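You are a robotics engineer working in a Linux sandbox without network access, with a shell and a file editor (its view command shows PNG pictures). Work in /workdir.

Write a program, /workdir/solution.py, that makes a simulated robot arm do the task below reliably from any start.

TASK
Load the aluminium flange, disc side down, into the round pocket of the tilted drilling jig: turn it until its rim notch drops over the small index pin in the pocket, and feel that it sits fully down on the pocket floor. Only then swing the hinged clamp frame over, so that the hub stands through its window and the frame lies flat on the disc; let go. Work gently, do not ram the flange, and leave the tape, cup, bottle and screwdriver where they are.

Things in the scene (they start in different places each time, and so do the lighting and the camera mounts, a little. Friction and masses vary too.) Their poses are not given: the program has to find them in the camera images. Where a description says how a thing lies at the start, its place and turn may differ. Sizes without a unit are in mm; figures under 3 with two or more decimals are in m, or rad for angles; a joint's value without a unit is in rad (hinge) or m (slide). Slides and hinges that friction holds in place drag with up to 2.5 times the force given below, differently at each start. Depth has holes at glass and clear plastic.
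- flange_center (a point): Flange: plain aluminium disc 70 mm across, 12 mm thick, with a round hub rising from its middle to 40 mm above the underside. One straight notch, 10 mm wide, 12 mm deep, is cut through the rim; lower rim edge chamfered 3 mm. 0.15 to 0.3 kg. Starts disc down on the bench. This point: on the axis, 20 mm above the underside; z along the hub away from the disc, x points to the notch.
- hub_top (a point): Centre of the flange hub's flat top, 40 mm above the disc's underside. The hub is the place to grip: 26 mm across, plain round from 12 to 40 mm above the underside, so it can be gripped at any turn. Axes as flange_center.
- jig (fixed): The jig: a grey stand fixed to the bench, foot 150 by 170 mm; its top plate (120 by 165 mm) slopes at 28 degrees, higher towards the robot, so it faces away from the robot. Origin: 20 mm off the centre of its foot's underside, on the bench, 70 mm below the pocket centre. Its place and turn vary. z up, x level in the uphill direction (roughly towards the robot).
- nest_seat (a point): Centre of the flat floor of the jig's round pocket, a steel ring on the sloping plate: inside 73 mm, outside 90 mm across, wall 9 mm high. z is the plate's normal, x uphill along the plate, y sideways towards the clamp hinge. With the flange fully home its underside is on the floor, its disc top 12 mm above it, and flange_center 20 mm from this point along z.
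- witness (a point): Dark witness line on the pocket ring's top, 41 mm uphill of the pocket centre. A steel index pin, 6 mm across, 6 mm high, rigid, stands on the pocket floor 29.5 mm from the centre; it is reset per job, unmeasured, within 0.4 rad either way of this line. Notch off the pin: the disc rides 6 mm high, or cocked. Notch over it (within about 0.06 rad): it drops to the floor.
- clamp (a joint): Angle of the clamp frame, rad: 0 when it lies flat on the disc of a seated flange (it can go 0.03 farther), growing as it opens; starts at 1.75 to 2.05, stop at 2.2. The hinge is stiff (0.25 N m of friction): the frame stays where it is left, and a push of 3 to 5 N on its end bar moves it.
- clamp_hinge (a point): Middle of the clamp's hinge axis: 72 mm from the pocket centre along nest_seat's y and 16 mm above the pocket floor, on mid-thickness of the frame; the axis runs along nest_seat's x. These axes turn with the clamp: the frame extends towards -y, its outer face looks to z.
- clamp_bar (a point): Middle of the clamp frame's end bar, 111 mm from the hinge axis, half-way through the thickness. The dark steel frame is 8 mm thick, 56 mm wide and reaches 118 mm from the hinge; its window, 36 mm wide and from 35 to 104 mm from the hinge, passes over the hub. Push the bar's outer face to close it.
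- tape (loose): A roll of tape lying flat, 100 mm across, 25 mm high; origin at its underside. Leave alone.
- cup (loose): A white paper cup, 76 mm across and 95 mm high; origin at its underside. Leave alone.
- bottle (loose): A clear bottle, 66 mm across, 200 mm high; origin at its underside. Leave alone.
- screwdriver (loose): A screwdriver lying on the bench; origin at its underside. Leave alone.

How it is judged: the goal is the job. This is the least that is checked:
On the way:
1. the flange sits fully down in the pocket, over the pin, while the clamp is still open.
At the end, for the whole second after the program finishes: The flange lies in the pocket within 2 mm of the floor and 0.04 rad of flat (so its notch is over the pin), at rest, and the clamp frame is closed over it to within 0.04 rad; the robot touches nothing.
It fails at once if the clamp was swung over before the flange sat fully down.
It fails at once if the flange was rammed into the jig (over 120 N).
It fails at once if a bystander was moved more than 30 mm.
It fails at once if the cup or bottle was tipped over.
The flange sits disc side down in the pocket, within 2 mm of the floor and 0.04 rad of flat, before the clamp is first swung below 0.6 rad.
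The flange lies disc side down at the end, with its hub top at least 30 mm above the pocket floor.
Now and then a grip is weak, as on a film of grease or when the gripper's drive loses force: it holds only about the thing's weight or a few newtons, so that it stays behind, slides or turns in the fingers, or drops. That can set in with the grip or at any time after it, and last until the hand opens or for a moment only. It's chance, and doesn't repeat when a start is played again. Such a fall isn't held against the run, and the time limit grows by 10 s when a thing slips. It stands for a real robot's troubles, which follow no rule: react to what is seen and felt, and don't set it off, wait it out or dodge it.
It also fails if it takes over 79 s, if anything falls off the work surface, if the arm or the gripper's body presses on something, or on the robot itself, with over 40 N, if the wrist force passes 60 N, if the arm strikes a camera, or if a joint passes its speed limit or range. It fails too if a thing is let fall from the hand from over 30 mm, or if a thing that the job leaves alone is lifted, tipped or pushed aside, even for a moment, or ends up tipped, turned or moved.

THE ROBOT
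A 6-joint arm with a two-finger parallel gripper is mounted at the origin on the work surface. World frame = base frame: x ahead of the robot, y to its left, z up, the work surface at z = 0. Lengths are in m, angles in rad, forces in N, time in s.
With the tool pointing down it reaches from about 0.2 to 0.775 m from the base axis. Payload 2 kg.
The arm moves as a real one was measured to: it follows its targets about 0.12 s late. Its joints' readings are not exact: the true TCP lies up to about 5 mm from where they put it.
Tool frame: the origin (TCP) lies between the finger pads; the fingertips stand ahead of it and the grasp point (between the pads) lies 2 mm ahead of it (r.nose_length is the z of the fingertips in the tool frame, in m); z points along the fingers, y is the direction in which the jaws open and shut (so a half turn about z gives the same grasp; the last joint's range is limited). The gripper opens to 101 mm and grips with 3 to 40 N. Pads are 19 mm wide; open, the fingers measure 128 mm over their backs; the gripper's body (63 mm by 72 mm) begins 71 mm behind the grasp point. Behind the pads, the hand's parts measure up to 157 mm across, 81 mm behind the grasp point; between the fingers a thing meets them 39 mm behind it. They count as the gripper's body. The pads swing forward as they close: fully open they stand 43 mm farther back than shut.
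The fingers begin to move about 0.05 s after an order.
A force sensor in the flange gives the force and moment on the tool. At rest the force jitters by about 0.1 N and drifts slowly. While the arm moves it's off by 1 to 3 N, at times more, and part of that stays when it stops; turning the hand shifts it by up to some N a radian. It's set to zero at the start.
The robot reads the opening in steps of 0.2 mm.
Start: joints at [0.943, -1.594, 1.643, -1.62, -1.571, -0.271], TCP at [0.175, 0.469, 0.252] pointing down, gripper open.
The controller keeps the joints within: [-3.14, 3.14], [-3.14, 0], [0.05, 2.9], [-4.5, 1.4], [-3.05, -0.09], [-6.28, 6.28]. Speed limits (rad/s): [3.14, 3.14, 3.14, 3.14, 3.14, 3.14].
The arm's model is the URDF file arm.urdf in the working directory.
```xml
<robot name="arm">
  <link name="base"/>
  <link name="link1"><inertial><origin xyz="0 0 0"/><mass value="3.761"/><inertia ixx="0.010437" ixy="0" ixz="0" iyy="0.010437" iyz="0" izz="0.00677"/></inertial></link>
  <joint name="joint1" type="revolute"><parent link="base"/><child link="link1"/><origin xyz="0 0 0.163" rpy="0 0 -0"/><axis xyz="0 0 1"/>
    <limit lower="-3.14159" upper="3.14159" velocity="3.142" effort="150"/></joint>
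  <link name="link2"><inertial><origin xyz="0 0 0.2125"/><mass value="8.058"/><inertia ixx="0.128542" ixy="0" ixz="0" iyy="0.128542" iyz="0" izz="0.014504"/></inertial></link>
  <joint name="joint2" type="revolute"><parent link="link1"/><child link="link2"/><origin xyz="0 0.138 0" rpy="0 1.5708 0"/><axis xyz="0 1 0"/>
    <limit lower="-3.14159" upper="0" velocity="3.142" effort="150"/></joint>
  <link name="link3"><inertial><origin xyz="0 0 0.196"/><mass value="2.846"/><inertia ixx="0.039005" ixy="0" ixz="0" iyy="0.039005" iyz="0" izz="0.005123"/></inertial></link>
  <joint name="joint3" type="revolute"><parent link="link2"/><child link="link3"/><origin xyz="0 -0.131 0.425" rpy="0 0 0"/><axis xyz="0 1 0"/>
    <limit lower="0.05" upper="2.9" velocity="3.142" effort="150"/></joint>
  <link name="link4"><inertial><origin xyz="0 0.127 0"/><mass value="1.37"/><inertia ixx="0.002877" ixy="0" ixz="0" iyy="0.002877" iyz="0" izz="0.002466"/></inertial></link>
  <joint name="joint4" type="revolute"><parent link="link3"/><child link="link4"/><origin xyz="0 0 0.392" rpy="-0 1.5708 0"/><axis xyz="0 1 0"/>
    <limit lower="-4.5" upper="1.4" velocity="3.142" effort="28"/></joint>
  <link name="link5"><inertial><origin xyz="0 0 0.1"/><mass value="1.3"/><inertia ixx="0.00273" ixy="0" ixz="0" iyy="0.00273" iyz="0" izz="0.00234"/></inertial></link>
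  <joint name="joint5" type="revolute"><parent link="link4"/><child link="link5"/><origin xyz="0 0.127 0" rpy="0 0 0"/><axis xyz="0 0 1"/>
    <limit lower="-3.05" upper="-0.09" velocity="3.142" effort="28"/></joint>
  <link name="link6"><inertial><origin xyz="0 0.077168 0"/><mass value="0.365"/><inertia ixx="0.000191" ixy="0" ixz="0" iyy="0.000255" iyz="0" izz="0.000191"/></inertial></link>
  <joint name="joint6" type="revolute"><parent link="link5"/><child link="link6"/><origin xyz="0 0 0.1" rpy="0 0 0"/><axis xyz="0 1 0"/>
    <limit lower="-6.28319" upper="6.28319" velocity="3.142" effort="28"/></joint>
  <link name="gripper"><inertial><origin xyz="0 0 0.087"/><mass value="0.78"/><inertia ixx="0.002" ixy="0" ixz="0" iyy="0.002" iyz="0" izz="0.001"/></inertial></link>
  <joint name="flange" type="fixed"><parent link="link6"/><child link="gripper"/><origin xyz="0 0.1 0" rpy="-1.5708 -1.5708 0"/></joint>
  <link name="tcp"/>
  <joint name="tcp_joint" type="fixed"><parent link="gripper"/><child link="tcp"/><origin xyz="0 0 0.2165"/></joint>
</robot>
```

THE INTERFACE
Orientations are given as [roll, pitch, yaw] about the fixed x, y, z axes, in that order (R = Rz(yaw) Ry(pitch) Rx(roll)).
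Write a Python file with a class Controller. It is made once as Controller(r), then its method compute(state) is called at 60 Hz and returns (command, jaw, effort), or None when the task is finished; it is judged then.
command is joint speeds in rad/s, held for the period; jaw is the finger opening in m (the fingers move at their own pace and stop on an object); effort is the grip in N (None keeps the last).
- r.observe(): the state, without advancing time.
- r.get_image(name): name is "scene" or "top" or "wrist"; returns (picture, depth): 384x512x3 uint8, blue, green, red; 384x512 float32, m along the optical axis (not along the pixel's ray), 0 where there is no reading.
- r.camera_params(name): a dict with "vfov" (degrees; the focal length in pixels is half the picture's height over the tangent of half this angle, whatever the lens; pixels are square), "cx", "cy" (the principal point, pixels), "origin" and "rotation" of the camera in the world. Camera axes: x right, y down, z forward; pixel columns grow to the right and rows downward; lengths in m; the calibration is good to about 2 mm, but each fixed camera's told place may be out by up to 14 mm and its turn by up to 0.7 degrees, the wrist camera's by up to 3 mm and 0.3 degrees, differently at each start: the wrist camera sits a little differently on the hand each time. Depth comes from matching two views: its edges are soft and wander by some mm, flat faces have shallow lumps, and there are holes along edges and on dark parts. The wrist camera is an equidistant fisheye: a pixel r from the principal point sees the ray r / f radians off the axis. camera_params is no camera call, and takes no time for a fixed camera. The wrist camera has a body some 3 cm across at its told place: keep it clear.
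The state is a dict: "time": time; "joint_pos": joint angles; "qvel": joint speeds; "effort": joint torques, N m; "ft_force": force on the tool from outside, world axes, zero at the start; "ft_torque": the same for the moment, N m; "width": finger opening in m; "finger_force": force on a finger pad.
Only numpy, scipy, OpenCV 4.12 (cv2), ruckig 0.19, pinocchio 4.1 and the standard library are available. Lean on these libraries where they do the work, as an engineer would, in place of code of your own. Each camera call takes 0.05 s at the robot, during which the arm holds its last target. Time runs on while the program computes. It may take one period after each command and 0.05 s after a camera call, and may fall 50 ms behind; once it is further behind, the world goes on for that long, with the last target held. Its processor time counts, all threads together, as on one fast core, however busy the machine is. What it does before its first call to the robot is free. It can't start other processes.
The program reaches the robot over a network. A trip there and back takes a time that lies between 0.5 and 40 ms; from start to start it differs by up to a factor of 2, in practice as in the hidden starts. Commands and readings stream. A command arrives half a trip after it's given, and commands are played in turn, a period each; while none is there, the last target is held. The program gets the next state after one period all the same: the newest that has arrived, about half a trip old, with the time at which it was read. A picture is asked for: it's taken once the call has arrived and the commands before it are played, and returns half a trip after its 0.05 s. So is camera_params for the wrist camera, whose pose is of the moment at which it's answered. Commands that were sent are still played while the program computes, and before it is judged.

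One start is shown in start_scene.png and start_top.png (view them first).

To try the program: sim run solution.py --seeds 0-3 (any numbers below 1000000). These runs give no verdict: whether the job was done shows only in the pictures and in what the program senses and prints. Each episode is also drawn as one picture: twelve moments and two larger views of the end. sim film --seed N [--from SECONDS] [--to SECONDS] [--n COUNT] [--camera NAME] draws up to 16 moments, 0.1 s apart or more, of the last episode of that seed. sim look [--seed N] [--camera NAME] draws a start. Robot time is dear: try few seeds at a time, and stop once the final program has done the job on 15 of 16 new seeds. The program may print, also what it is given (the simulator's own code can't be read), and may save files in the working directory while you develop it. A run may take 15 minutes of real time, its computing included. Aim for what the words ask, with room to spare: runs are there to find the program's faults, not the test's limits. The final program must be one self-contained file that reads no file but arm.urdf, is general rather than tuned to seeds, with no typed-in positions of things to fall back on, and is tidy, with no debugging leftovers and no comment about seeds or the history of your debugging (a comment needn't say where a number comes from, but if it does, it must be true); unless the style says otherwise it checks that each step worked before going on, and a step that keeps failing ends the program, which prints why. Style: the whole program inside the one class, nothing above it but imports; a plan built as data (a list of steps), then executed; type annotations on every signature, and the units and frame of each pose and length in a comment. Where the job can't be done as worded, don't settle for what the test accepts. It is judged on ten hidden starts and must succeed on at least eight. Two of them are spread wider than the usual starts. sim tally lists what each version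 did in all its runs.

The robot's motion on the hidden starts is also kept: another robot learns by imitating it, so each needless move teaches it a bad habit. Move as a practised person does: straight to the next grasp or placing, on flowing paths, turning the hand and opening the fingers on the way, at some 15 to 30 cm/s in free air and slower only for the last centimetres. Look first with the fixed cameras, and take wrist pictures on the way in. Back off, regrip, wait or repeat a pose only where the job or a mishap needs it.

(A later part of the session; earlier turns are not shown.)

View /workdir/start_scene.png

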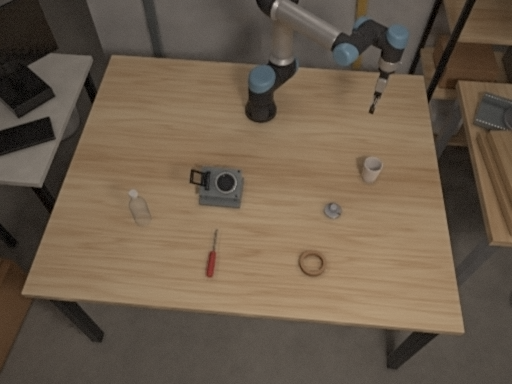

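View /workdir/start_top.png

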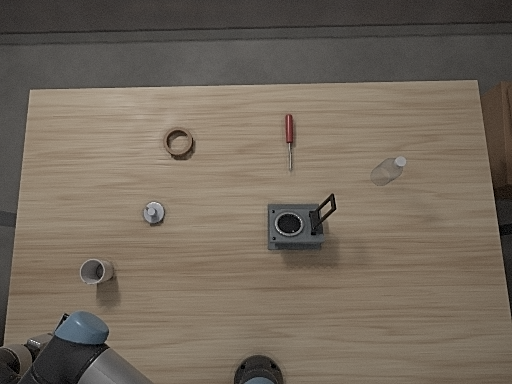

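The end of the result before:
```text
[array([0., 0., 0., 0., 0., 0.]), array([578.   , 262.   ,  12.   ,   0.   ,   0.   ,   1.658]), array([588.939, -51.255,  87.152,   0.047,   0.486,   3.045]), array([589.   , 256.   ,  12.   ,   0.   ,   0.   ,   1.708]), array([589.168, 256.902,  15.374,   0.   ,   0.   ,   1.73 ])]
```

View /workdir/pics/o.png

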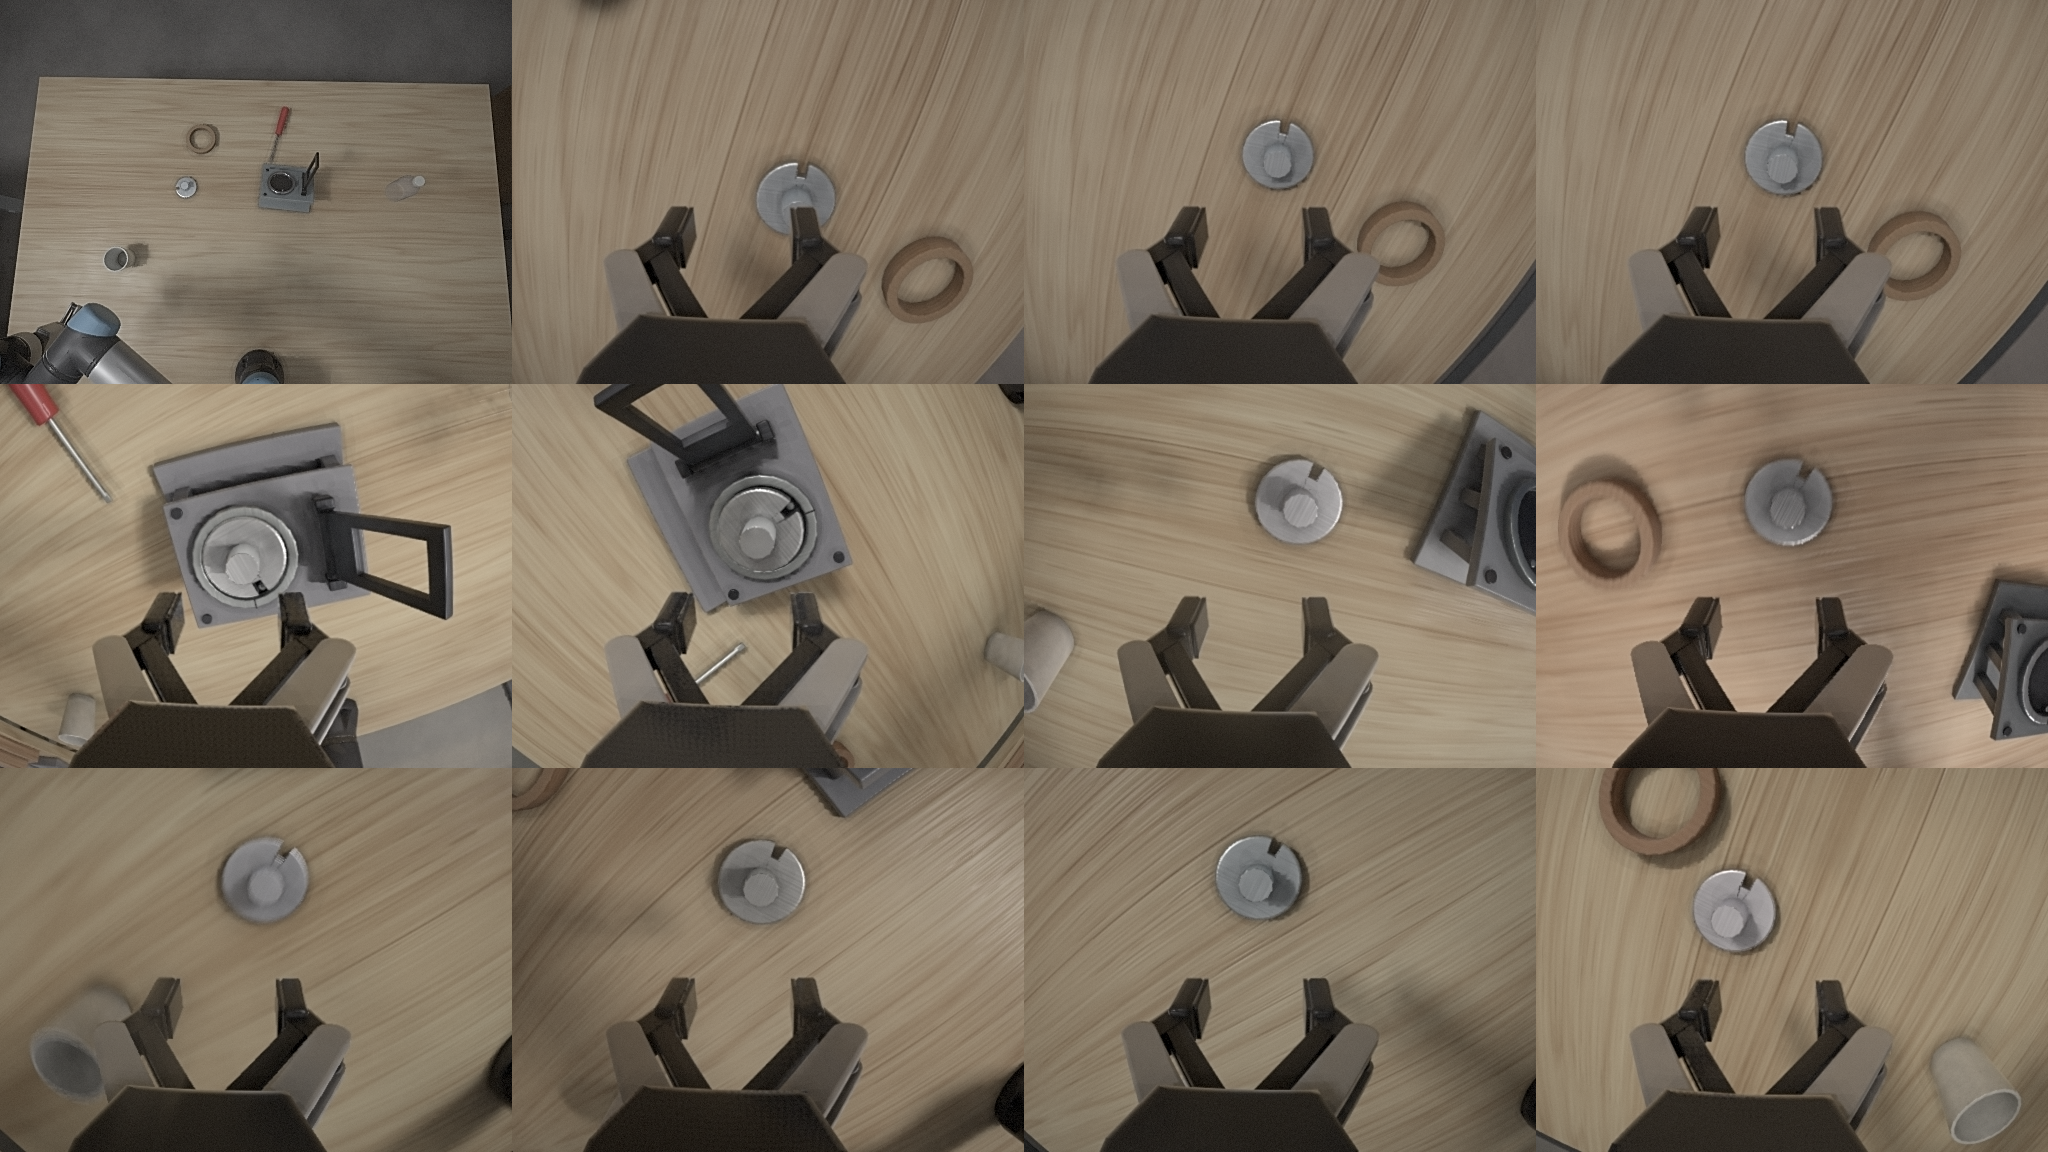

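```bash
cd /workdir; sed -n 1,440p solution.py
```

```bash
cd /workdir; sed -n '441,$p' solution.py
```

```text
from __future__ import annotations

from collections import deque
from contextlib import suppress
from typing import Any, Callable, Generator, NamedTuple

import cv2
import numpy as np
import pinocchio as pin
import ruckig
from numpy import ndarray
from pinocchio import SE3
from scipy import ndimage
from scipy.interpolate import CubicHermiteSpline


class Controller:
    """Seats the flange over the jig's index pin, then closes the clamp on it.

    Units are m, rad, s and N. Frames:
      world   the robot's base, z up, bench at z = 0
      hand    at the TCP, x towards the wrist camera, z from the fingers back to the wrist
      flange  centre of the disc's top face, x towards the notch, z along the hub
      nest    centre of the pocket floor, x uphill, y towards the hinge, z out of the plate
    A "posture" is a hand pose in the world as six numbers: position (m), lean of the hand's z
    about world x and y (rad, a rotation vector) and spin about the hand's z (rad, unwrapped).
    """

    DT = 1 / 60  # s, control period
    LAG = 0.12  # s, of the arm behind its target
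    PICTURE_AGE = 0.045  # s, of a picture when its call returns

    DISC_RADIUS, DISC_THICK, CHAMFER = 0.035, 0.012, 0.003  # m
    HUB_RISE = 0.028  # m, hub top along flange z
    NOTCH_HALF = 0.005  # m, along flange y
    RING_INNER, RING_OUTER, RING_HIGH = 0.0365, 0.045, 0.009  # m, nest frame
    PIN_ORBIT, PIN_RADIUS, PIN_HIGH = 0.0295, 0.003, 0.006  # m, nest frame
    SLOPE = np.radians(28)  # rad, of the jig's plate
    FOOT_HALF = np.array([0.075, 0.085])  # m, of the jig's foot, level uphill and sideways
    HINGE = np.array([0.0, 0.072, 0.016])  # m, nest frame
    FRAME_REACH, FRAME_HALF = 0.118, 0.004  # m, clamp frame's length and half thickness
    CLAMP_STOP = 2.2  # rad
    BAR = 0.111  # m, from the hinge to the middle of the end bar
    PAD_HALF, TIPS_HALF = 0.0095, 0.011  # m, of the nearly shut fingertips along hand x and y

    GRIP = 40.0  # N
    JAW_OPEN, JAW_ON_HUB, JAW_EMPTY, JAW_PUSH = 0.050, 0.029, 0.018, 0.008  # m, finger openings
    GRIP_HEIGHT = 0.021  # m, TCP along flange z
    NOTCH_IN_HAND = -0.3  # rad about hand z: the notch faces the wrist camera
    HOVER = 0.115  # m, TCP along flange z for the picture before the grasp
    CARRY_HEIGHT = 0.145  # m, TCP along world z: the disc clears the cup and the jig
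    SPEED, TURN_SPEED = 0.28, 2.0  # m/s and rad/s in free air
    BUMP = 30.0  # N, more than any step means to feel

    class Trouble(Exception):
        """A step's check failed; `resume` names the step to go on from, if not the usual one."""

        def __init__(self, why: str, resume: str | None = None) -> None:
            super().__init__(why)
            self.resume = resume

    class Step(NamedTuple):
        name: str
        action: Callable[[], Generator]
        then: str | None  # next step when it worked; None ends the job
        otherwise: str  # next step when it did not
        tries: int  # failures after which the program gives up

    class Stroke(NamedTuple):
        start: float  # s, on the motion clock
        timing: ruckig.Trajectory  # progress from 0 to `span`
        span: float
        remainder: Callable[[float], ndarray]  # share done -> change of posture still to come

    class View(NamedTuple):
        picture: ndarray
        depth: ndarray  # m along the optical axis, NaN where unread
        pose: SE3  # camera in the world
        hand: SE3  # hand in the world when the picture was taken
        lens: dict[str, Any]
        fisheye: bool

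    class Patch(NamedTuple):
        """A view resampled on a grid in the xy plane of a frame; all lengths in m in that frame."""
        x: ndarray
        y: ndarray
        colour: ndarray
        points: ndarray  # the surface seen along each cell's line of sight, NaN where unread

    def __init__(self, r: Any) -> None:
        self.robot = r
        self.model = pin.buildModelFromUrdf("arm.urdf")
        self.data = self.model.createData()
        self.tcp = self.model.getFrameId("tcp")
        self.flip = SE3(np.diag([1.0, -1.0, -1.0]), np.zeros(3))  # hand in the tool frame

        self.state = r.observe()
        self.target = np.array(self.state["joint_pos"])  # rad, where the commands have sent the joints
        self.lenses = {name: r.camera_params(name) for name in ("top", "scene", "wrist")}
        self.mount = self.hand().actInv(self.told_pose("wrist"))  # wrist camera in the hand frame
        self.goal = np.zeros(6)  # posture in which the running strokes will end
        self.goal = self.posture(self.hand())
        self.strokes: list[Controller.Stroke] = []
        self.clock, self.pace = 0.0, 1.0  # motion clock (s) and its rate
        self.jaw = self.JAW_OPEN
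        self.tare = np.zeros(3)  # N, world axes
        self.readings = deque([np.zeros(3)], maxlen=12)  # N, world axes
        self.holding = False

        self.flange = SE3.Identity()  # flange in the world, while it lies
        self.pickup: SE3 | None = None  # flange in the world where it first lay
        self.held = SE3.Identity()  # flange in the hand frame
        self.nest = SE3.Identity()  # nest in the world
        self.pin_angle = 0.0  # rad about nest z, from nest x
        self.clamp = 0.0  # rad, hinge angle

        self.plan = [
            self.Step("survey", self.survey, "reach", "survey", 3),
            self.Step("reach", self.reach, "grasp", "search", 4),
            self.Step("grasp", self.grasp, "carry", "search", 4),
            self.Step("carry", self.carry, "align", "set down", 4),
            self.Step("align", self.align, "seat", "set down", 4),
            self.Step("seat", self.seat, "release", "set down", 3),
            self.Step("release", self.release, "close clamp", "release", 2),
            self.Step("close clamp", self.close_clamp, "withdraw", "close clamp", 3),
            self.Step("withdraw", self.withdraw, None, "close clamp", 3),
            # Only after a mishap.
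            self.Step("set down", self.set_down, "reach", "set down", 3),
            self.Step("search", self.search, "reach", "search", 3),
        ]
        self.job = self.execute()

    # ------------------------------------------------------------------ running the plan

    def compute(self, state: dict[str, Any]) -> tuple[ndarray, float, float] | None:
        self.state = state
        self.readings.append(state["ft_force"])
        try:
            next(self.job)
        except StopIteration:
            return None
        return self.joint_speeds(), self.jaw, self.GRIP

    def execute(self) -> Generator:
        """Runs the plan; each yield is one control period."""
        steps = {step.name: step for step in self.plan}
        failures = dict.fromkeys(steps, 0)
        name = self.plan[0].name
        while name is not None:
            step = steps[name]
            try:
                for _ in step.action():
                    yield
                    self.watch()
                name = step.then
            except self.Trouble as trouble:
                print(f"{self.state['time']:.1f} s, {name}: {trouble}")
                yield from self.halt()
                failures[name] += 1
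                if failures[name] >= step.tries:
                    print(f"Giving up: '{name}' failed {step.tries} times, last because {trouble}.")
                    return
                name = trouble.resume or step.otherwise
        print("The flange is seated and the clamp is closed.")

    def watch(self) -> None:
        if self.holding and self.state["width"] < self.JAW_EMPTY:
            self.holding = False
            raise self.Trouble("the flange slipped out of the fingers", "search")
        if np.linalg.norm(self.force()) > self.BUMP:
            raise self.Trouble("the hand bumped into something")

    # ------------------------------------------------------------------ the steps

    def survey(self) -> Generator:
        """Finds the jig and the flange roughly, with the fixed cameras."""
        nest = None
        for camera in ("top", "scene"):
            view = self.level(self.look(camera))
            bench = self.bench_patch(view)
            if nest is None:
                nest = self.spot_nest(view, bench)
            if nest is not None:
                self.nest = nest
                if (flange := self.spot_flange(view, bench)) is not None:
                    self.flange = flange
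                    return
            yield
        raise self.Trouble(f"the fixed cameras do not show the {'jig' if nest is None else 'flange'}")

    def reach(self) -> Generator:
        """Flies over the flange, turning the hand to the notch, and measures it on the way in."""
        self.jaw, self.held = self.JAW_OPEN, self.frame(z=-self.GRIP_HEIGHT, spin=self.NOTCH_IN_HAND)
        for _ in range(4):
            yield from self.move(self.grip_pose(self.HOVER), early=0.3, loose=True)
            self.zero_force()
            view = self.look("wrist")
            disc = self.fit_lying(view, self.flange)
            notch = self.find_notch(view, disc, np.pi)
            if notch is None:  # It may be behind the hub or a finger: look from another side.
                self.flange = disc * self.frame(spin=2.0)
                continue
            self.flange = disc * self.frame(spin=notch)
            self.held = self.frame(z=-self.GRIP_HEIGHT, spin=self.free_grip(view))
            if abs(self.posture(self.grip_pose(0.0))[5] - self.goal[5]) < 0.7:
                return
        raise self.Trouble("the flange's notch is not to be seen")

    def grasp(self) -> Generator:
        """Comes down over the hub and grips it."""
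        if self.pickup is None:
            self.pickup = self.flange
        yield from self.move(self.grip_pose(0.05), early=0.45)
        yield from self.move(self.grip_pose(self.GRIP_HEIGHT), speed=0.10, early=0.1)
        for _ in range(2):
            self.jaw = 0.0
            yield from self.wait(0.8, until=lambda: self.state["width"] < self.JAW_ON_HUB)
            yield from self.wait(0.25, until=lambda: self.state["finger_force"] > 0.5 * self.GRIP)
            if not self.JAW_EMPTY < self.state["width"] < self.JAW_ON_HUB:
                raise self.Trouble(f"the fingers stopped at {self.state['width'] * 1e3:.0f} mm, not on the hub")
            if self.state["finger_force"] > 0.5 * self.GRIP:
                self.holding = True
                return
            print("The grip feels weak: gripping afresh.")
            yield from self.let_go()
        raise self.Trouble("the grip stays weak")

    def carry(self) -> Generator:
        """Lifts the flange towards the jig; one picture shows the pocket, the pin and the held disc."""
        rise = max(self.CARRY_HEIGHT - self.goal[2], 0.04)
        cramped = np.linalg.norm(self.goal[:2] - self.nest.translation[:2]) < 0.15
        yield from self.move(self.pose(self.goal) * self.frame(z=rise), early=0.25 if cramped else 0.5, loose=True)
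        yield from self.move(self.over_nest(0.045, side=-0.075), early=0.22, loose=True)
        self.zero_force()
        view = self.look("wrist")
        self.nest = self.fit_ring(view, self.fit_plate(view, self.nest), 0.035)
        angle = self.find_pin(view, self.nest)
        if angle is None:
            print("The pin does not show: it will have to be found by feel.")
        else:
            self.pin_angle = angle
        yield
        self.measure_held(view)

    def align(self) -> Generator:
        """Brings the notch over the pin, and corrects the aim from a picture just above the ring."""
        yield from self.move(self.over_nest(0.027), speed=0.18, early=0.38)
        yield from self.move(self.over_nest(0.014), speed=0.04, early=0.42)
        view = self.look("wrist")
        self.nest = self.fit_ring(view, self.nest, 0.007)
        yield
        self.measure_held(view)
        yield from self.move(self.over_nest(self.RING_HIGH + 0.002), speed=0.05, early=0.15)
        self.zero_force()

    def seat(self) -> Generator:
        """Lowers the flange by feel; if it rides on the pin, turns it until it drops."""
        for searched in (False, True):
            yield from self.press(self.nest, 7.0, self.room_below())
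            view = self.look("wrist")
            expected = self.frame(z=self.DISC_THICK + 0.002, spin=self.spin_of(self.nest.actInv(view.hand * self.held)))
            disc = self.fit_disc(view, self.nest * expected, enclosed=True)
            seen = self.nest.actInv(disc)  # flange in the nest frame
            gap = seen.act(np.array([self.PIN_ORBIT / 2, 0.0, -self.DISC_THICK]))[2]  # m, on the pin's side
            felt_down = searched or self.felt_height() < 0.0025  # A search can shift the hub in the fingers.
            if felt_down and gap < 0.0015 and seen.rotation[2, 2] > np.cos(0.04):
                self.clamp = self.clamp_angle(view, 1.4)
                return
            if searched:
                raise self.Trouble(f"the flange stays {gap * 1e3:.0f} mm above the pocket floor",
                                   "search" if gap < self.PIN_HIGH + 0.001 else None)
            print(f"The flange rides {gap * 1e3:.0f} mm high: turning it to find the pin.")
            notch = self.spin_of(seen) + (self.find_notch(view, disc, 0.8) or 0.0)  # rad about nest z
            yield from self.turn_onto_pin(self.pin_angle - notch)

    def release(self) -> Generator:
        yield from self.let_go()

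    def close_clamp(self) -> Generator:
        """Hops over the open frame and pushes its end bar round the hinge, down onto the disc."""
        start = self.clamp + 0.2  # rad
        top = self.HINGE[2] + self.FRAME_REACH * np.sin(min(self.clamp + 0.1, np.pi / 2))
        top += self.robot.nose_length + 0.022  # m, TCP along nest z when the fingertips clear the frame

        def lifted(hand: SE3) -> SE3:
            rise = max(top - self.nest.actInv(hand).translation[2], 0.0)
            return self.frame(*(rise * self.nest.rotation[:, 2])) * hand

        swing = self.relief(lifted(self.push_pose(start, 0.0)))
        behind = self.push_pose(start, swing)
        yield from self.move(lifted(self.pose(self.goal)), early=0.5, loose=True)
        self.jaw = self.JAW_PUSH
        yield from self.move(lifted(behind), early=0.35)
        yield from self.move(behind, speed=0.2, early=0.3)
        self.zero_force()
        yield from self.sweep(start, 0.05, swing)
        yield from self.press(self.nest, 15.0, 0.015, touch=14.0, give=False)
        short = (self.hand().translation - self.push_pose(0.0, swing).translation) @ self.nest.rotation[:, 2]  # m
        self.clamp = max(short / self.BAR, 0.0)
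        if short > 0.005:
            raise self.Trouble(f"the clamp stopped {short * 1e3:.0f} mm short")

    def withdraw(self) -> Generator:
        """Lifts the hand off and sees that the frame stayed down."""
        yield from self.move(self.pose(self.goal) * self.frame(z=0.06), speed=0.2, loose=True)
        self.clamp = self.clamp_angle(self.look("wrist"), -0.01)
        if self.clamp > 0.035:
            raise self.Trouble("the clamp frame is not seen lying on the disc")

    def set_down(self) -> Generator:
        """Puts a badly held flange back where it lay, to grip it afresh."""
        if self.pickup is None:
            raise self.Trouble("no free place is known to set the flange down")
        yield from self.rise()
        self.flange = self.frame(*self.pickup.translation, spin=self.goal[5] + self.spin_of(self.held))
        yield from self.move(self.grip_pose(self.CARRY_HEIGHT - self.DISC_THICK), early=0.3)
        yield from self.move(self.grip_pose(self.GRIP_HEIGHT + 0.035), speed=0.2)
        self.zero_force()
        yield from self.press(self.flange, 7.0, 0.048, speed=0.015, give=False)
        yield from self.let_go()

    def search(self) -> Generator:
        """Looks for a lost flange on the jig, then on the bench; failing that, the next look is over the jig."""
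        yield from self.let_go()
        yield from self.rise()
        self.flange = self.nest * self.frame(z=self.DISC_THICK + self.PIN_HIGH / 2, spin=self.pin_angle)
        view = self.look("wrist")
        with suppress(self.Trouble):
            self.flange = self.fit_lying(view, self.flange)
            return
        for camera in ("wrist", "top", "scene"):
            yield
            if camera != "wrist":
                view = self.level(self.look(camera))
            if (flange := self.spot_flange(view, self.bench_patch(view))) is not None:
                self.flange = flange
                return

    # ------------------------------------------------------------------ parts of steps

    def grip_pose(self, height: float) -> SE3:
        """Hand in the world, lined up on the lying flange with the TCP `height` (m) along its z."""
        return self.flange * self.frame(z=height, spin=-self.spin_of(self.held))

    def free_grip(self, view: View) -> float:
        """The notch's angle (rad about hand z), nearest the usual one, for a grip that leaves the fingers room."""
        points = self.patch(view, self.flange, 0.11, 0.002).points.reshape(-1, 3)  # m, flange frame
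        points = points[(points[:, 2] > 0.002) & (points[:, 2] < 0.088) & (np.hypot(*points[:, :2].T) > 0.03)]
        width = 0.043 + 0.5 * np.clip(points[:, 2] - 0.015, 0.0, 0.04)  # m, half the open hand at that height
        angles = sorted(self.NOTCH_IN_HAND + 0.2 * np.arange(-11, 5), key=lambda a: abs(a - self.NOTCH_IN_HAND))
        for angle in angles:
            seen = (points[:, 0] + 1j * points[:, 1]) * np.exp(1j * angle)  # m, hand x + iy
            if np.sum((np.abs(seen.real) < 0.02) & (np.abs(seen.imag) < width)) < 25:
                return angle
        raise self.Trouble("there is no room for the fingers round the flange")

    def over_nest(self, height: float, side: float = 0.0) -> SE3:
        """Hand in the world when the held disc's underside is at (0, side, height) m in the nest frame."""
        return self.nest * self.frame(0.0, side, height + self.DISC_THICK, self.pin_angle) * self.held.inverse()

    def push_pose(self, angle: float, swing: float) -> SE3:
        """Hand in the world with the fingertips' leading edge on the end bar at hinge `angle` (rad).

        The hand stands along the nest's z, but for a `swing` (rad) towards upright.
        """
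        bar = self.HINGE + pin.rpy.rotate("x", -angle) @ np.array([0.0, -self.BAR, self.FRAME_HALF])  # m, nest frame
        tcp = bar + [0.0, self.PAD_HALF, self.robot.nose_length + self.TIPS_HALF * np.sin(swing)]  # m, nest frame
        return self.raised(self.nest * self.frame(*tcp, spin=np.pi / 2), swing)

    def felt_height(self) -> float:
        """Height (m, nest z) of the held disc's underside, going by the arm's joints."""
        return self.nest.actInv(self.hand() * self.held).translation[2] - self.DISC_THICK

    def room_below(self) -> float:
        """How far (m) the hand could sink if the hub slid in the fingers, until they met a seated disc."""
        return self.nest.actInv(self.hand()).translation[2] - self.DISC_THICK - self.robot.nose_length + 0.008

    def measure_held(self, view: View) -> None:
        """Updates the flange's pose in the hand frame."""
        disc = self.fit_disc(view, view.hand * self.held)
        notch = self.find_notch(view, disc, 0.8)
        if notch is None and abs(self.spin_of(self.held)) < 0.75:  # Farther round, a finger hides it.
            raise self.Trouble("the notch has turned out of sight")
        held = view.hand.actInv(disc * self.frame(spin=notch or 0.0))
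        lean = np.arccos(min(held.rotation[2, 2], 1.0))
        if lean > 0.15 or held.translation[2] < -self.GRIP_HEIGHT - 0.010:
            raise self.Trouble("the flange has slid or swung in the fingers")
        if lean < 0.06:  # The pads square the hub better than the camera can tell.
            held = self.frame(*held.translation, spin=self.spin_of(held))
        self.held = held

    def turn_onto_pin(self, likely: float) -> Generator:
        """Turns the riding flange by `likely` (rad), then to and fro, until its light load falls away."""
        normal, spin = self.nest.rotation[:, 2], self.goal[5] + likely
        for turn in (0.0, 0.15, -0.15, 0.45, -0.45):
            while abs(left := spin + turn - self.goal[5]) > 1e-6:
                load = self.force() @ normal
                if load < 1.5:
                    before = self.felt_height()
                    yield from self.press(self.nest, 5.0, self.room_below())
                    if before - self.felt_height() > 0.0015:
                        return
                self.goal[5] += np.clip(left, -0.25 * self.DT, 0.25 * self.DT)
                self.comply(normal, 5.0, give=True)
                yield

    def let_go(self) -> Generator:
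        self.holding, self.jaw = False, self.JAW_OPEN
        yield from self.wait(1.5, until=lambda: self.state["width"] > 0.036)
        if self.state["width"] < 0.036:
            raise self.Trouble("the fingers do not open")

    def rise(self) -> Generator:
        """Backs the hand out along its own axis, to above everything but the bottle."""
        lift = max(self.CARRY_HEIGHT + 0.045 - self.goal[2], 0.02)
        yield from self.move(self.pose(self.goal) * self.frame(z=lift), loose=True)

    # ------------------------------------------------------------------ motion and force

    @staticmethod
    def frame(x: float = 0.0, y: float = 0.0, z: float = 0.0, spin: float = 0.0) -> SE3:
        """A shift (m) and a turn about z (rad)."""
        return SE3(pin.rpy.rotate("z", spin), np.array([x, y, z]))

    @staticmethod
    def spin_of(pose: SE3) -> float:
        """The turn (rad) about z of a `pose` that leans little in its frame."""
        return float(np.arctan2(pose.rotation[1, 0], pose.rotation[0, 0]))

    @staticmethod
    def pose(posture: ndarray) -> SE3:
        lean = pin.exp3(np.array([posture[3], posture[4], 0.0]))
        return SE3(lean @ pin.rpy.rotate("z", posture[5]), posture[:3].copy())

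    def posture(self, pose: SE3) -> ndarray:
        """The posture of `pose`, with the spin nearest the present one that the last joint can reach."""
        lean = pin.Quaternion.FromTwoVectors(np.array([0.0, 0.0, 1.0]), pose.rotation[:, 2].copy()).matrix()
        upright = lean.T @ pose.rotation
        spins = np.arctan2(upright[1, 0], upright[0, 0]) + 2 * np.pi * np.array([-1, 0, 1])
        bearing = np.arctan2(pose.translation[1], pose.translation[0]) - 0.25  # rad, about the first joint's angle
```

```text
        spins = spins[np.abs(bearing - spins) < 5.9]
        return np.r_[pose.translation, pin.log3(lean)[:2], spins[np.argmin(np.abs(spins - self.goal[5]))]]

    def hand(self, joints: ndarray | None = None) -> SE3:
        """Hand in the world at `joints` (rad), by default as last read."""
        pin.framesForwardKinematics(self.model, self.data, self.state["joint_pos"] if joints is None else joints)
        return self.data.oMf[self.tcp] * self.flip

    def zero_force(self) -> None:
        """Takes the recent readings as zero; the hand must be touching nothing."""
        self.tare = np.median(self.readings, axis=0)

    def force(self) -> ndarray:
        """Force on the hand since the last tare, N in world axes."""
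        return self.state["ft_force"] - self.tare

    def commanded(self) -> ndarray:
        """The present target posture: the strokes overlap, so one flows into the next."""
        self.strokes = [s for s in self.strokes if self.clock < s.start + s.timing.duration]
        return self.goal - sum(s.remainder(s.timing.at_time(self.clock - s.start)[0][0] / s.span) for s in self.strokes)

    def solve(self, hand: SE3, rounds: int) -> tuple[ndarray, float]:
        """Joints (rad) near the present target that put the hand at `hand` (world), and the miss (m and rad)."""
        joints = self.target.copy()
        for done in range(rounds + 1):
            miss = pin.log6((self.hand(joints) * self.flip).actInv(hand * self.flip)).vector
            if done == rounds or np.linalg.norm(miss) < 1e-6:
                break
            jacobian = pin.computeFrameJacobian(self.model, self.data, joints, self.tcp)
            change = np.linalg.solve(jacobian.T @ jacobian + 1e-5 * np.eye(6), jacobian.T @ miss)
            joints += change / max(1.0, np.max(np.abs(change)) / 0.4)
        return joints, float(np.linalg.norm(miss))

    def in_reach(self, hand: SE3, bend: float) -> bool:
        """Whether the arm gets to `hand` (world) with its elbow still bent by `bend` (rad)."""
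        unspun = hand * self.frame(spin=self.commanded()[5] - self.posture(hand)[5])
        joints, miss = self.solve(unspun, 12)
        return miss < 1e-3 and joints[2] > bend

    def raised(self, hand: SE3, angle: float) -> SE3:
        """`hand` (world) swung about the fingertips by up to `angle` (rad) towards upright."""
        posture = self.posture(hand * self.frame(z=-self.robot.nose_length))
        posture[3:5] *= max(0.0, 1 - angle / max(np.linalg.norm(posture[3:5]), 1e-9))
        return self.pose(posture) * self.frame(z=self.robot.nose_length)

    def relief(self, hand: SE3) -> float:
        """The least swing towards upright (rad) that brings `hand` (world) into easy reach."""
        return next((angle for angle in np.arange(0.0, self.SLOPE, 0.07)
                     if self.in_reach(self.raised(hand, angle), 0.55)), self.SLOPE)

    def joint_speeds(self) -> ndarray:
        """Speeds (rad/s) that take the joint targets to the commanded posture within one period."""
        self.clock += self.pace * self.DT
        joints, _ = self.solve(self.pose(self.commanded()), 2)
        joints = np.clip(joints, self.model.lowerPositionLimit + 0.03, self.model.upperPositionLimit - 0.03)
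        speeds = (joints - self.target) / self.DT
        speeds /= max(1.0, np.max(np.abs(speeds) / (0.8 * self.model.velocityLimit)))
        self.target += speeds * self.DT
        return speeds

    def stroke(self, change: ndarray, remainder: Callable[[float], ndarray], span: float,
               early: float) -> Generator:
        """Adds a jerk-limited stroke that would last `span` s at full speed; returns `early` s before its end."""
        span = max(span, 1e-3)
        limits, timing = ruckig.InputParameter(1), ruckig.Trajectory(1)
        limits.target_position = [span]
        limits.max_velocity, limits.max_acceleration, limits.max_jerk = [1.0], [3.0], [15.0]
        ruckig.Ruckig(1).calculate(limits, timing)
        self.strokes.append(self.Stroke(self.clock, timing, span, remainder))
        self.goal = self.goal + change
        end = self.clock + timing.duration
        while self.clock < end - early:
            yield

    def move(self, hand: SE3, speed: float = SPEED, early: float = 0.0, loose: bool = False) -> Generator:
        """A straight stroke to `hand` (world) at `speed` (m/s); `loose`: the lean may give way to the arm's reach."""
        if loose:
            hand = self.raised(hand, self.relief(hand))
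        if not self.in_reach(hand, 0.15):
            raise self.Trouble("the next pose is out of the arm's reach")
        change = self.posture(hand) - self.goal
        span = max(np.linalg.norm(change[:3]) / speed, np.linalg.norm(change[3:]) / self.TURN_SPEED)
        yield from self.stroke(change, lambda done: (1 - done) * change, span, early)

    def sweep(self, start: float, stop: float, swing: float) -> Generator:
        """A stroke along the end bar's arc between two hinge angles (rad); `swing` as in push_pose."""
        end = self.push_pose(stop, swing).translation  # m, world

        def remainder(done: float) -> ndarray:
            return np.r_[end - self.push_pose(start + done * (stop - start), swing).translation, 0.0, 0.0, 0.0]

        yield from self.stroke(remainder(0.0), remainder, (start - stop) * self.BAR / 0.15, 0.1)

    def wait(self, seconds: float, until: Callable[[], bool] = lambda: False) -> Generator:
        for _ in range(round(seconds / self.DT)):
            if until():
                return
            yield

    def halt(self) -> Generator:
        """Brakes and drops the running strokes; backs off if the hand presses on something."""
        push = self.force()
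        if np.linalg.norm(push) > 0.7 * self.BUMP:
            self.strokes, self.goal = [], self.posture(self.hand())
            self.goal[:3] += 0.004 * push / np.linalg.norm(push)
            yield from self.wait(0.4)
        elif self.strokes:
            for self.pace in np.linspace(1.0, 0.0, 15):
                yield
            self.goal, self.strokes, self.pace = self.commanded(), [], 1.0

    def comply(self, normal: ndarray, load: float | None, give: bool) -> None:
        """One period of force control: holds `load` (N) along `normal` (world); may give way sideways."""
        along = self.force() @ normal
        across = self.force() - along * normal
        drive = np.zeros(3) if load is None else (along - load) * normal  # N, world axes
        if give:
            drive += 2.0 * across * max(0.0, 1 - 2.0 / max(np.linalg.norm(across), 1e-6))
        self.goal[:3] += 2e-4 * drive * self.DT

    def press(self, surface: SE3, load: float, reach: float, speed: float = 0.010, touch: float = 4.0,
              give: bool = True) -> Generator:
        """Moves against `surface`'s z by at most `reach` (m), until the hand rests on it with `load` (N)."""
        normal, origin = surface.rotation[:, 2], self.hand().translation
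        resting, advance = 0.0, 0.0  # s in contact; m by which the target leads the arm
        while resting < 0.25:
            if (origin - self.hand().translation) @ normal > reach:
                raise self.Trouble("nothing was felt where contact was due")
            if self.force() @ normal < (touch if resting == 0.0 else touch / 2):
                resting, advance = 0.0, min(advance + speed * self.DT, speed * self.LAG)
                self.goal[:3] -= speed * self.DT * normal
                self.comply(normal, None, give)
            else:
                self.goal[:3] += 0.8 * advance * normal
                resting, advance = resting + self.DT, 0.0
                self.comply(normal, load, give)
            yield

    # ------------------------------------------------------------------ cameras

    def told_pose(self, camera: str) -> SE3:
        lens = self.lenses[camera]
        return SE3(pin.rpy.rpyToMatrix(np.array(lens["rotation"])), np.array(lens["origin"]))

    def look(self, camera: str) -> View:
        """Takes a picture; the wrist camera's pose is interpolated to the moment of exposure."""
        before = self.robot.observe()
        picture, depth = self.robot.get_image(camera)
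        after = self.robot.observe()
        times = [before["time"], max(after["time"], before["time"] + self.PICTURE_AGE)]
        joints = CubicHermiteSpline(times, *([before[key], after[key]] for key in ("joint_pos", "qvel")))
        hand = self.hand(joints(times[1] - self.PICTURE_AGE))
        pose = hand * self.mount if camera == "wrist" else self.told_pose(camera)
        return self.View(picture, np.where(depth > 0, depth, np.nan).astype(np.float32), pose, hand,
                         self.lenses[camera], camera == "wrist")

    def patch(self, view: View, frame: SE3, half: float | tuple[float, float], cell: float) -> Patch:
        """Resamples `view` within `half` (m) of the origin of `frame` (world), in cells of `cell` m."""
        x, y = np.meshgrid(*(np.arange(-n, n + 1, dtype=np.float32) * cell
                             for n in np.round(np.broadcast_to(half, 2) / cell)))
        seen = view.pose.actInv(frame).homogeneous.astype(np.float32)
        right, down, ahead = (row[0] * x + row[1] * y + row[3] for row in seen[:3])
        ahead = np.maximum(ahead, 1e-3)
        scale = np.float32(view.depth.shape[0] / 2 / np.tan(np.radians(view.lens["vfov"]) / 2))
        if view.fisheye:
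            off_axis = np.maximum(np.hypot(right, down), 1e-9)
            scale = scale * np.arctan2(off_axis, ahead) / off_axis
        else:
            scale = scale / ahead
        u, v = right * scale + np.float32(view.lens["cx"]), down * scale + np.float32(view.lens["cy"])
        colour = cv2.remap(view.picture, u, v, cv2.INTER_LINEAR).astype(np.float32)
        share = cv2.remap(view.depth, u, v, cv2.INTER_NEAREST, borderValue=np.nan) / ahead
        eye = frame.actInv(view.pose.translation).astype(np.float32)
        points = np.dstack([eye[0] + (x - eye[0]) * share, eye[1] + (y - eye[1]) * share, eye[2] * (1 - share)])
        return self.Patch(x, y, colour, points)

    @staticmethod
    def fit_plane(points: ndarray, tolerances: tuple[float, ...]) -> tuple[SE3, int]:
        """The points' frame, shifted along z and leaned onto their main plane, and how many lie on it."""
        plane = np.array([0.0, 0.0, np.median(points[:, 2]) if len(points) else 0.0])
        design = np.c_[points[:, :2], np.ones(len(points))]
        for tolerance in tolerances:
            near = np.abs(design @ plane - points[:, 2]) < tolerance
            if near.sum() < 30:
                return SE3.Identity(), 0
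            plane = np.linalg.lstsq(design[near], points[near, 2], rcond=None)[0]
        lean = pin.Quaternion.FromTwoVectors(np.array([0.0, 0.0, 1.0]), np.array([-plane[0], -plane[1], 1.0]))
        return SE3(lean.matrix(), np.array([0.0, 0.0, plane[2]])), int(near.sum())

    def uphill(self, frame: SE3) -> SE3:
        """`frame` (world) turned about its z until its x points up the slope."""
        return frame * self.frame(spin=np.arctan2(frame.rotation[2, 1], frame.rotation[2, 0]))

    @staticmethod
    def match(patch: Patch, image: ndarray, template: ndarray, within: float) -> tuple[float, float, float]:
        """Shift (x, y in m, up to `within`) at which `template` fits `image` best, and the mean product there."""
        cell = patch.x[0, 1] - patch.x[0, 0]
        n = round(within / cell)
        core = template[n:-n, n:-n].astype(np.float32)
        score = cv2.matchTemplate(image.astype(np.float32), core / np.abs(core).sum(), cv2.TM_CCORR)
        _, best, _, (column, row) = cv2.minMaxLoc(score)
        return float((column - n) * cell), float((row - n) * cell), best

    @staticmethod
    def warmth(colour: ndarray) -> ndarray:
        """Red over blue: high on wood, near zero on metal, and little changed by shadow."""
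        return (colour[..., 2] - colour[..., 0]) / (colour[..., 2] + colour[..., 0] + 10.0)

    # ------------------------------------------------------------------ rough looks over the bench

    def bench_frame(self) -> SE3:
        """World frame of the middle of the arm's reach, at the height of a lying disc's top."""
        return self.frame(0.48, 0.0, self.DISC_THICK)

    def bench_patch(self, view: View, cell: float = 0.003) -> Patch:
        return self.patch(view, self.bench_frame(), (0.36, 0.63), cell)

    def level(self, view: View) -> View:
        """Corrects a fixed camera's told pose so that the bench it sees lies at z = 0."""
        points = self.bench_patch(view, 0.01).points.reshape(-1, 3)
        plane, _ = self.fit_plane(points[np.abs(points[:, 2]) < 0.06], (0.02, 0.01, 0.008))
        bench = self.bench_frame() * plane
        origin = np.r_[view.pose.translation[:2], bench.actInv(view.pose.translation)[2]]
        return view._replace(pose=SE3(bench.rotation.T @ view.pose.rotation, origin))

    def spot_flange(self, view: View, bench: Patch) -> SE3 | None:
        """The flange in the world, as a low, grey, round thing on the bench, with a guess at its notch."""
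        height = bench.points[..., 2] + self.DISC_THICK  # m, world z
        read = np.isfinite(height)
        height = np.nan_to_num(height)
        warmth = self.warmth(bench.colour)
        wood = max(np.median(warmth[read & (np.abs(height) < 0.012)]), 0.05)
        grey = np.clip(1 - warmth / wood, 0, 1) * read * (height < 0.055)
        foot = self.frame(*self.nest.translation, spin=self.spin_of(self.nest)) * self.frame(y=0.02)
        foot = self.bench_frame().actInv(foot)
        from_foot = (bench.points - foot.translation) @ foot.rotation  # m, from the middle of the jig's foot
        grey *= ~np.all(np.abs(from_foot[..., :2]) < self.FOOT_HALF + 0.008, axis=2)
        radius = np.hypot(*np.mgrid[-18:19, -18:19]) * (bench.x[0, 1] - bench.x[0, 0])
        inside, around = radius < 0.032, (radius > 0.042) & (radius < 0.054)
        inside, around = inside / inside.sum(), around / around.sum()
        mean_height = cv2.filter2D(height, -1, inside)
        score = cv2.filter2D(grey.astype(np.float32), -1, inside - around)
        score *= (mean_height > 0.008) & (mean_height < 0.035)
        score *= cv2.filter2D((height > 0.055).astype(np.float32), -1, inside) < 0.1
        _, best, _, (column, row) = cv2.minMaxLoc(score)
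        if best < 0.5:
            return None
        disc = self.bench_frame() * self.frame(bench.x[row, column], bench.y[row, column])

        near = self.patch(view, disc, 0.055, 0.001)
        radius = np.hypot(near.x, near.y)
        rim = np.sign(self.DISC_RADIUS - radius) * (np.abs(radius - self.DISC_RADIUS) < 0.006)
        disc = disc * self.frame(*self.match(near, -self.warmth(near.colour), rim, 0.01)[:2])
        near = self.patch(view, disc, 0.036, 0.001)
        notchy = 4 * self.warmth(near.colour) - np.log(near.colour.mean(axis=2) + 10.0)
        angles = np.arange(-np.pi, np.pi, 0.05)
        profile = self.along_notch(near, notchy, angles, np.linspace(0.025, 0.031, 4), np.linspace(-0.002, 0.002, 3))
        profile = profile.mean(axis=(1, 2))
        contrast = profile - np.maximum(np.roll(profile, 7), np.roll(profile, -7))
        return disc * self.frame(spin=angles[np.argmax(ndimage.uniform_filter1d(contrast, 3, mode="wrap"))])

    def spot_nest(self, view: View, bench: Patch) -> SE3 | None:
        """The nest in the world, as a dark disc on a plate of the jig's slope."""
        height = bench.points[..., 2] + self.DISC_THICK  # m, world z
        labels, _ = ndimage.label((height > 0.035) & (height < 0.11))
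        sizes = np.bincount(labels.ravel())[1:]
        for label in np.argsort(-sizes)[:3] + 1:
            points = bench.points[labels == label].astype(float)
            middle = np.median(points, axis=0)
            plane, count = self.fit_plane(points - middle, (0.04, 0.015, 0.008, 0.006, 0.006))
            if count < 900 or abs(np.arccos(plane.rotation[2, 2]) - self.SLOPE) > 0.15:
                continue
            plate = self.uphill(self.bench_frame() * self.frame(*middle) * plane)
            plate.rotation = pin.rpy.rpyToMatrix(0.0, -self.SLOPE, pin.rpy.matrixToRpy(plate.rotation)[2])
            near = self.patch(view, plate * self.frame(z=self.RING_HIGH), 0.095, 0.0015)
            radius = np.hypot(near.x, near.y)
            floor, ring = radius < self.RING_INNER, (radius > self.RING_INNER) & (radius < self.RING_OUTER)
            shade = np.log(near.colour.mean(axis=2) + 10.0)
            x, y, _ = self.match(near, shade, ring / ring.sum() - floor / floor.sum(), 0.045)
            return plate * self.frame(x, y)
        return None

    # ------------------------------------------------------------------ close looks with the wrist camera

    def fit_lying(self, view: View, guess: SE3) -> SE3:
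        """The flange in the world as it lies near `guess`, whose turn it keeps."""
        on_jig = guess.translation[2] > 0.045  # There the ring hides the disc's outline.
        disc = self.fit_disc(view, self.centre_on_hub(view, guess), enclosed=on_jig)
        if on_jig:
            return self.centre_on_hub(view, disc)
        if disc.rotation[2, 2] > np.cos(0.08):
            return self.frame(*disc.translation, spin=self.spin_of(disc))
        return disc

    def centre_on_hub(self, view: View, guess: SE3) -> SE3:
        """`guess` (flange in the world) shifted to lie under the hub top that is seen near it."""
        points = self.patch(view, guess * self.frame(z=self.HUB_RISE), 0.06, 0.001).points
        level = np.abs(points[..., 2]) < 0.014
        cells = ndimage.distance_transform_edt(ndimage.binary_closing(level, iterations=2))
        labels, count = ndimage.label(cells > 7)
        if count == 0:
            raise self.Trouble("no hub stands where the flange should be")
        hubs = [points[(labels == label) & level] for label in range(1, count + 1)]
        hub = min(hubs, key=lambda top: np.linalg.norm(top.mean(axis=0)))
        return guess * self.frame(*np.median(hub, axis=0))

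    def fit_disc(self, view: View, guess: SE3, enclosed: bool = False) -> SE3:
        """The disc's top face in the world, near `guess`, whose turn it keeps; `enclosed`: only its plane."""
        disc = guess
        for tolerances, within in (((0.008, 0.004, 0.002), 0.012), ((0.002, 0.001, 0.001), 0.004)):
            points = self.patch(view, disc, 0.04, 0.001).points
            radius = np.hypot(points[..., 0], points[..., 1])
            face = (radius > 0.018) & (radius < 0.031) & (points[..., 2] > -0.025) & (points[..., 2] < 0.01)
            face &= ndimage.maximum_filter(np.nan_to_num(points[..., 2]), 7) < 0.012
            plane, count = self.fit_plane(points[face].astype(float), tolerances)
            if count < 150:
                raise self.Trouble("the flange's disc is not where it should be")
            disc = disc * plane
            if enclosed:
                continue
            near = self.patch(view, disc, 0.046 + within, 0.0005)
            height = near.points[..., 2]
            solid = np.where(height > 0.004, 0.0, np.nan_to_num(np.clip(height / 0.003 + 2, -1, 1), nan=-1.0))
            eye = disc.actInv(view.pose.translation)
            deeper = (self.DISC_THICK - self.CHAMFER) / eye[2]  # The rim's foot shows on the camera's side.
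            foot = np.hypot(near.x + (near.x - eye[0]) * deeper, near.y + (near.y - eye[1]) * deeper)
            radius = np.minimum(np.hypot(near.x, near.y), foot)
            inside = self.DISC_RADIUS - 0.001 - radius  # m; the outline in depth falls a little short
            x, y, fit = self.match(near, solid, np.sign(inside) * (np.abs(inside) < 0.004), within)
            disc = disc * self.frame(x, y)
        if not enclosed and fit < 0.2:
            raise self.Trouble("what is seen is not the flange's disc")
        return disc

    @staticmethod
    def along_notch(patch: Patch, image: ndarray, angles: ndarray, out: ndarray, across: ndarray) -> ndarray:
        """`image` at the points (out, across), m in the flange frame, for each trial angle (rad) of the notch."""
        spots = np.exp(1j * angles)[:, None, None] * (out[:, None] + 1j * across)
        cell = patch.x[0, 1] - patch.x[0, 0]
        return ndimage.map_coordinates(image, [(spots.imag - patch.y[0, 0]) / cell, (spots.real - patch.x[0, 0]) / cell],
                                       order=1, mode="nearest")

    def find_notch(self, view: View, disc: SE3, within: float) -> float | None:
        """The notch's angle (rad, up to `within`) about the z of `disc` (world): a gap in depth, sharpened in colour."""
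        near = self.patch(view, disc, 0.038, 0.0004)
        height = near.points[..., 2]
        gap = np.nan_to_num(np.clip(-height / 0.004, 0, 1), nan=1.0)
        angles = np.arange(-within, within, 0.02)
        out = np.linspace(0.026, 0.032, 7)
        slot = self.along_notch(near, gap, angles, out, np.linspace(-0.004, 0.004, 9)).mean(axis=(1, 2))
        sides = self.along_notch(near, gap, angles, out, np.array([-0.010, -0.008, 0.008, 0.010])).mean(axis=(1, 2))
        if np.max(slot - sides) < 0.3:
            return None
        rough = angles[np.argmax(slot - sides)]
        across = np.linspace(-0.008, 0.008, 81)  # m along flange y
        profile = np.stack([self.along_notch(near, near.colour[..., c], np.array([rough]), out, across)[0].mean(axis=0)
                            for c in range(3)])
        edge = np.linalg.norm(ndimage.gaussian_filter1d(profile, 2.0, order=1), axis=0)
        walls = [across[np.argmax(edge * (np.abs(across - y) < 0.0022))] for y in (-self.NOTCH_HALF, self.NOTCH_HALF)]
        return float(rough + np.mean(walls) / out.mean())

    def fit_plate(self, view: View, guess: SE3) -> SE3:
        """`guess` (nest in the world) laid onto the plate that is seen around it."""
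        points = self.patch(view, guess, 0.07, 0.0015).points.reshape(-1, 3).astype(float)
        plane, count = self.fit_plane(points[np.abs(points[:, 2]) < 0.025], (0.008, 0.004, 0.002, 0.0015))
        if count < 1000:
            raise self.Trouble("the jig's plate is not where it should be")
        return self.uphill(guess * plane)

    def fit_ring(self, view: View, guess: SE3, within: float) -> SE3:
        """`guess` (nest in the world) shifted by up to `within` (m) onto the pocket's ring."""
        middle, half = (self.RING_OUTER + self.RING_INNER) / 2, (self.RING_OUTER - self.RING_INNER) / 2
        top = guess * self.frame(z=self.RING_HIGH)
        near = self.patch(view, top, 0.052 + within, 0.001)
        height = near.points[..., 2]
        solid = np.where(height > 0.004, 0.0, np.nan_to_num(np.clip(height / 0.003 + 1.5, -1, 1)))
        off = np.abs(np.hypot(near.x, near.y) - middle)
        x, y, fit = self.match(near, solid, np.sign(half - off) * (off < 2 * half), within)
        if fit < 0.2:
            raise self.Trouble("the pocket's ring is not where it should be")
        crest = (np.abs(np.hypot(near.x - x, near.y - y) - middle) < 0.0015) & (np.abs(height) < 0.004)
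        top = top * self.frame(x, y, np.median(height[crest]))

        near = self.patch(view, top, 0.051, 0.0003)
        shade = np.log(near.colour.mean(axis=2) + 10.0)
        radius = np.hypot(near.x, near.y)
        slope = np.gradient(cv2.GaussianBlur(shade, (0, 0), 1.5))
        outward = (slope[1] * near.x + slope[0] * near.y) / (radius + 1e-6)
        clear = ndimage.maximum_filter(np.nan_to_num(near.points[..., 2]), 15) < 0.004
        edge = np.sqrt(np.clip(outward * np.sign(middle - radius), 0, None)) * clear
        x, y, _ = self.match(near, edge, np.exp(-((np.abs(radius - middle) - half) / 0.0005) ** 2), 0.003)
        return top * self.frame(x, y, -self.RING_HIGH)

    def find_pin(self, view: View, nest: SE3) -> float | None:
        """The pin's angle (rad) about the z of `nest` (world): a small raised spot, bright on the dark floor."""
        near = self.patch(view, nest * self.frame(self.PIN_ORBIT, 0.0, self.PIN_HIGH), (0.014, 0.026), 0.0002)
        spots = near.x + self.PIN_ORBIT + 1j * near.y  # m, nest x + iy
        radius = np.hypot(*np.mgrid[-25:26, -25:26]) * 0.0002
        head, around = radius < self.PIN_RADIUS, (radius > self.PIN_RADIUS) & (radius < 0.0045)
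        grey = near.colour.mean(axis=2)
        score = cv2.filter2D(np.log(grey + 10.0), -1, head / head.sum() - around / around.sum())
        height = cv2.filter2D(np.nan_to_num(near.points[..., 2], nan=-self.PIN_HIGH / 2), -1, head / head.sum())
        score *= (np.abs(np.abs(spots) - self.PIN_ORBIT) < 0.0015) & (np.abs(height) < 0.75 * self.PIN_HIGH)
        if score.max() < 0.1:
            return None
        # The centroid of the bright spot holds up when motion smears it.
        off = np.abs(spots - spots.flat[score.argmax()])
        window = (off < 0.008) & (np.abs(spots) < self.PIN_ORBIT + self.PIN_RADIUS)
        bright = grey > (np.median(grey[window]) + np.median(grey[off < 0.002])) / 2
        return float(np.angle(spots[window & bright].mean()))

    def clamp_angle(self, view: View, least: float) -> float:
        """Hinge angle (rad, over `least`) of the clamp frame's rails; that of its stop if they are not seen."""
        hinge = self.nest * self.frame(*self.HINGE)
        points = self.patch(view, hinge, (0.14, 0.18), 0.0015).points.reshape(-1, 3)
        radius, angle = np.hypot(points[:, 1], points[:, 2]), np.arctan2(points[:, 2], -points[:, 1])
        rails = (np.abs(np.abs(points[:, 0]) - 0.023) < 0.003) & (radius > 0.05) & (radius < self.FRAME_REACH)
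        rails &= (angle > least) & (angle < self.CLAMP_STOP + 0.1)
        if rails.sum() < 30:
            return self.CLAMP_STOP
        eye = hinge.actInv(view.pose.translation)
        side = np.sign(np.arctan2(eye[2], -eye[1]) - np.median(angle[rails]))  # +1: the outer face is seen
        return float(np.median(angle[rails] - side * self.FRAME_HALF / radius[rails]))
```

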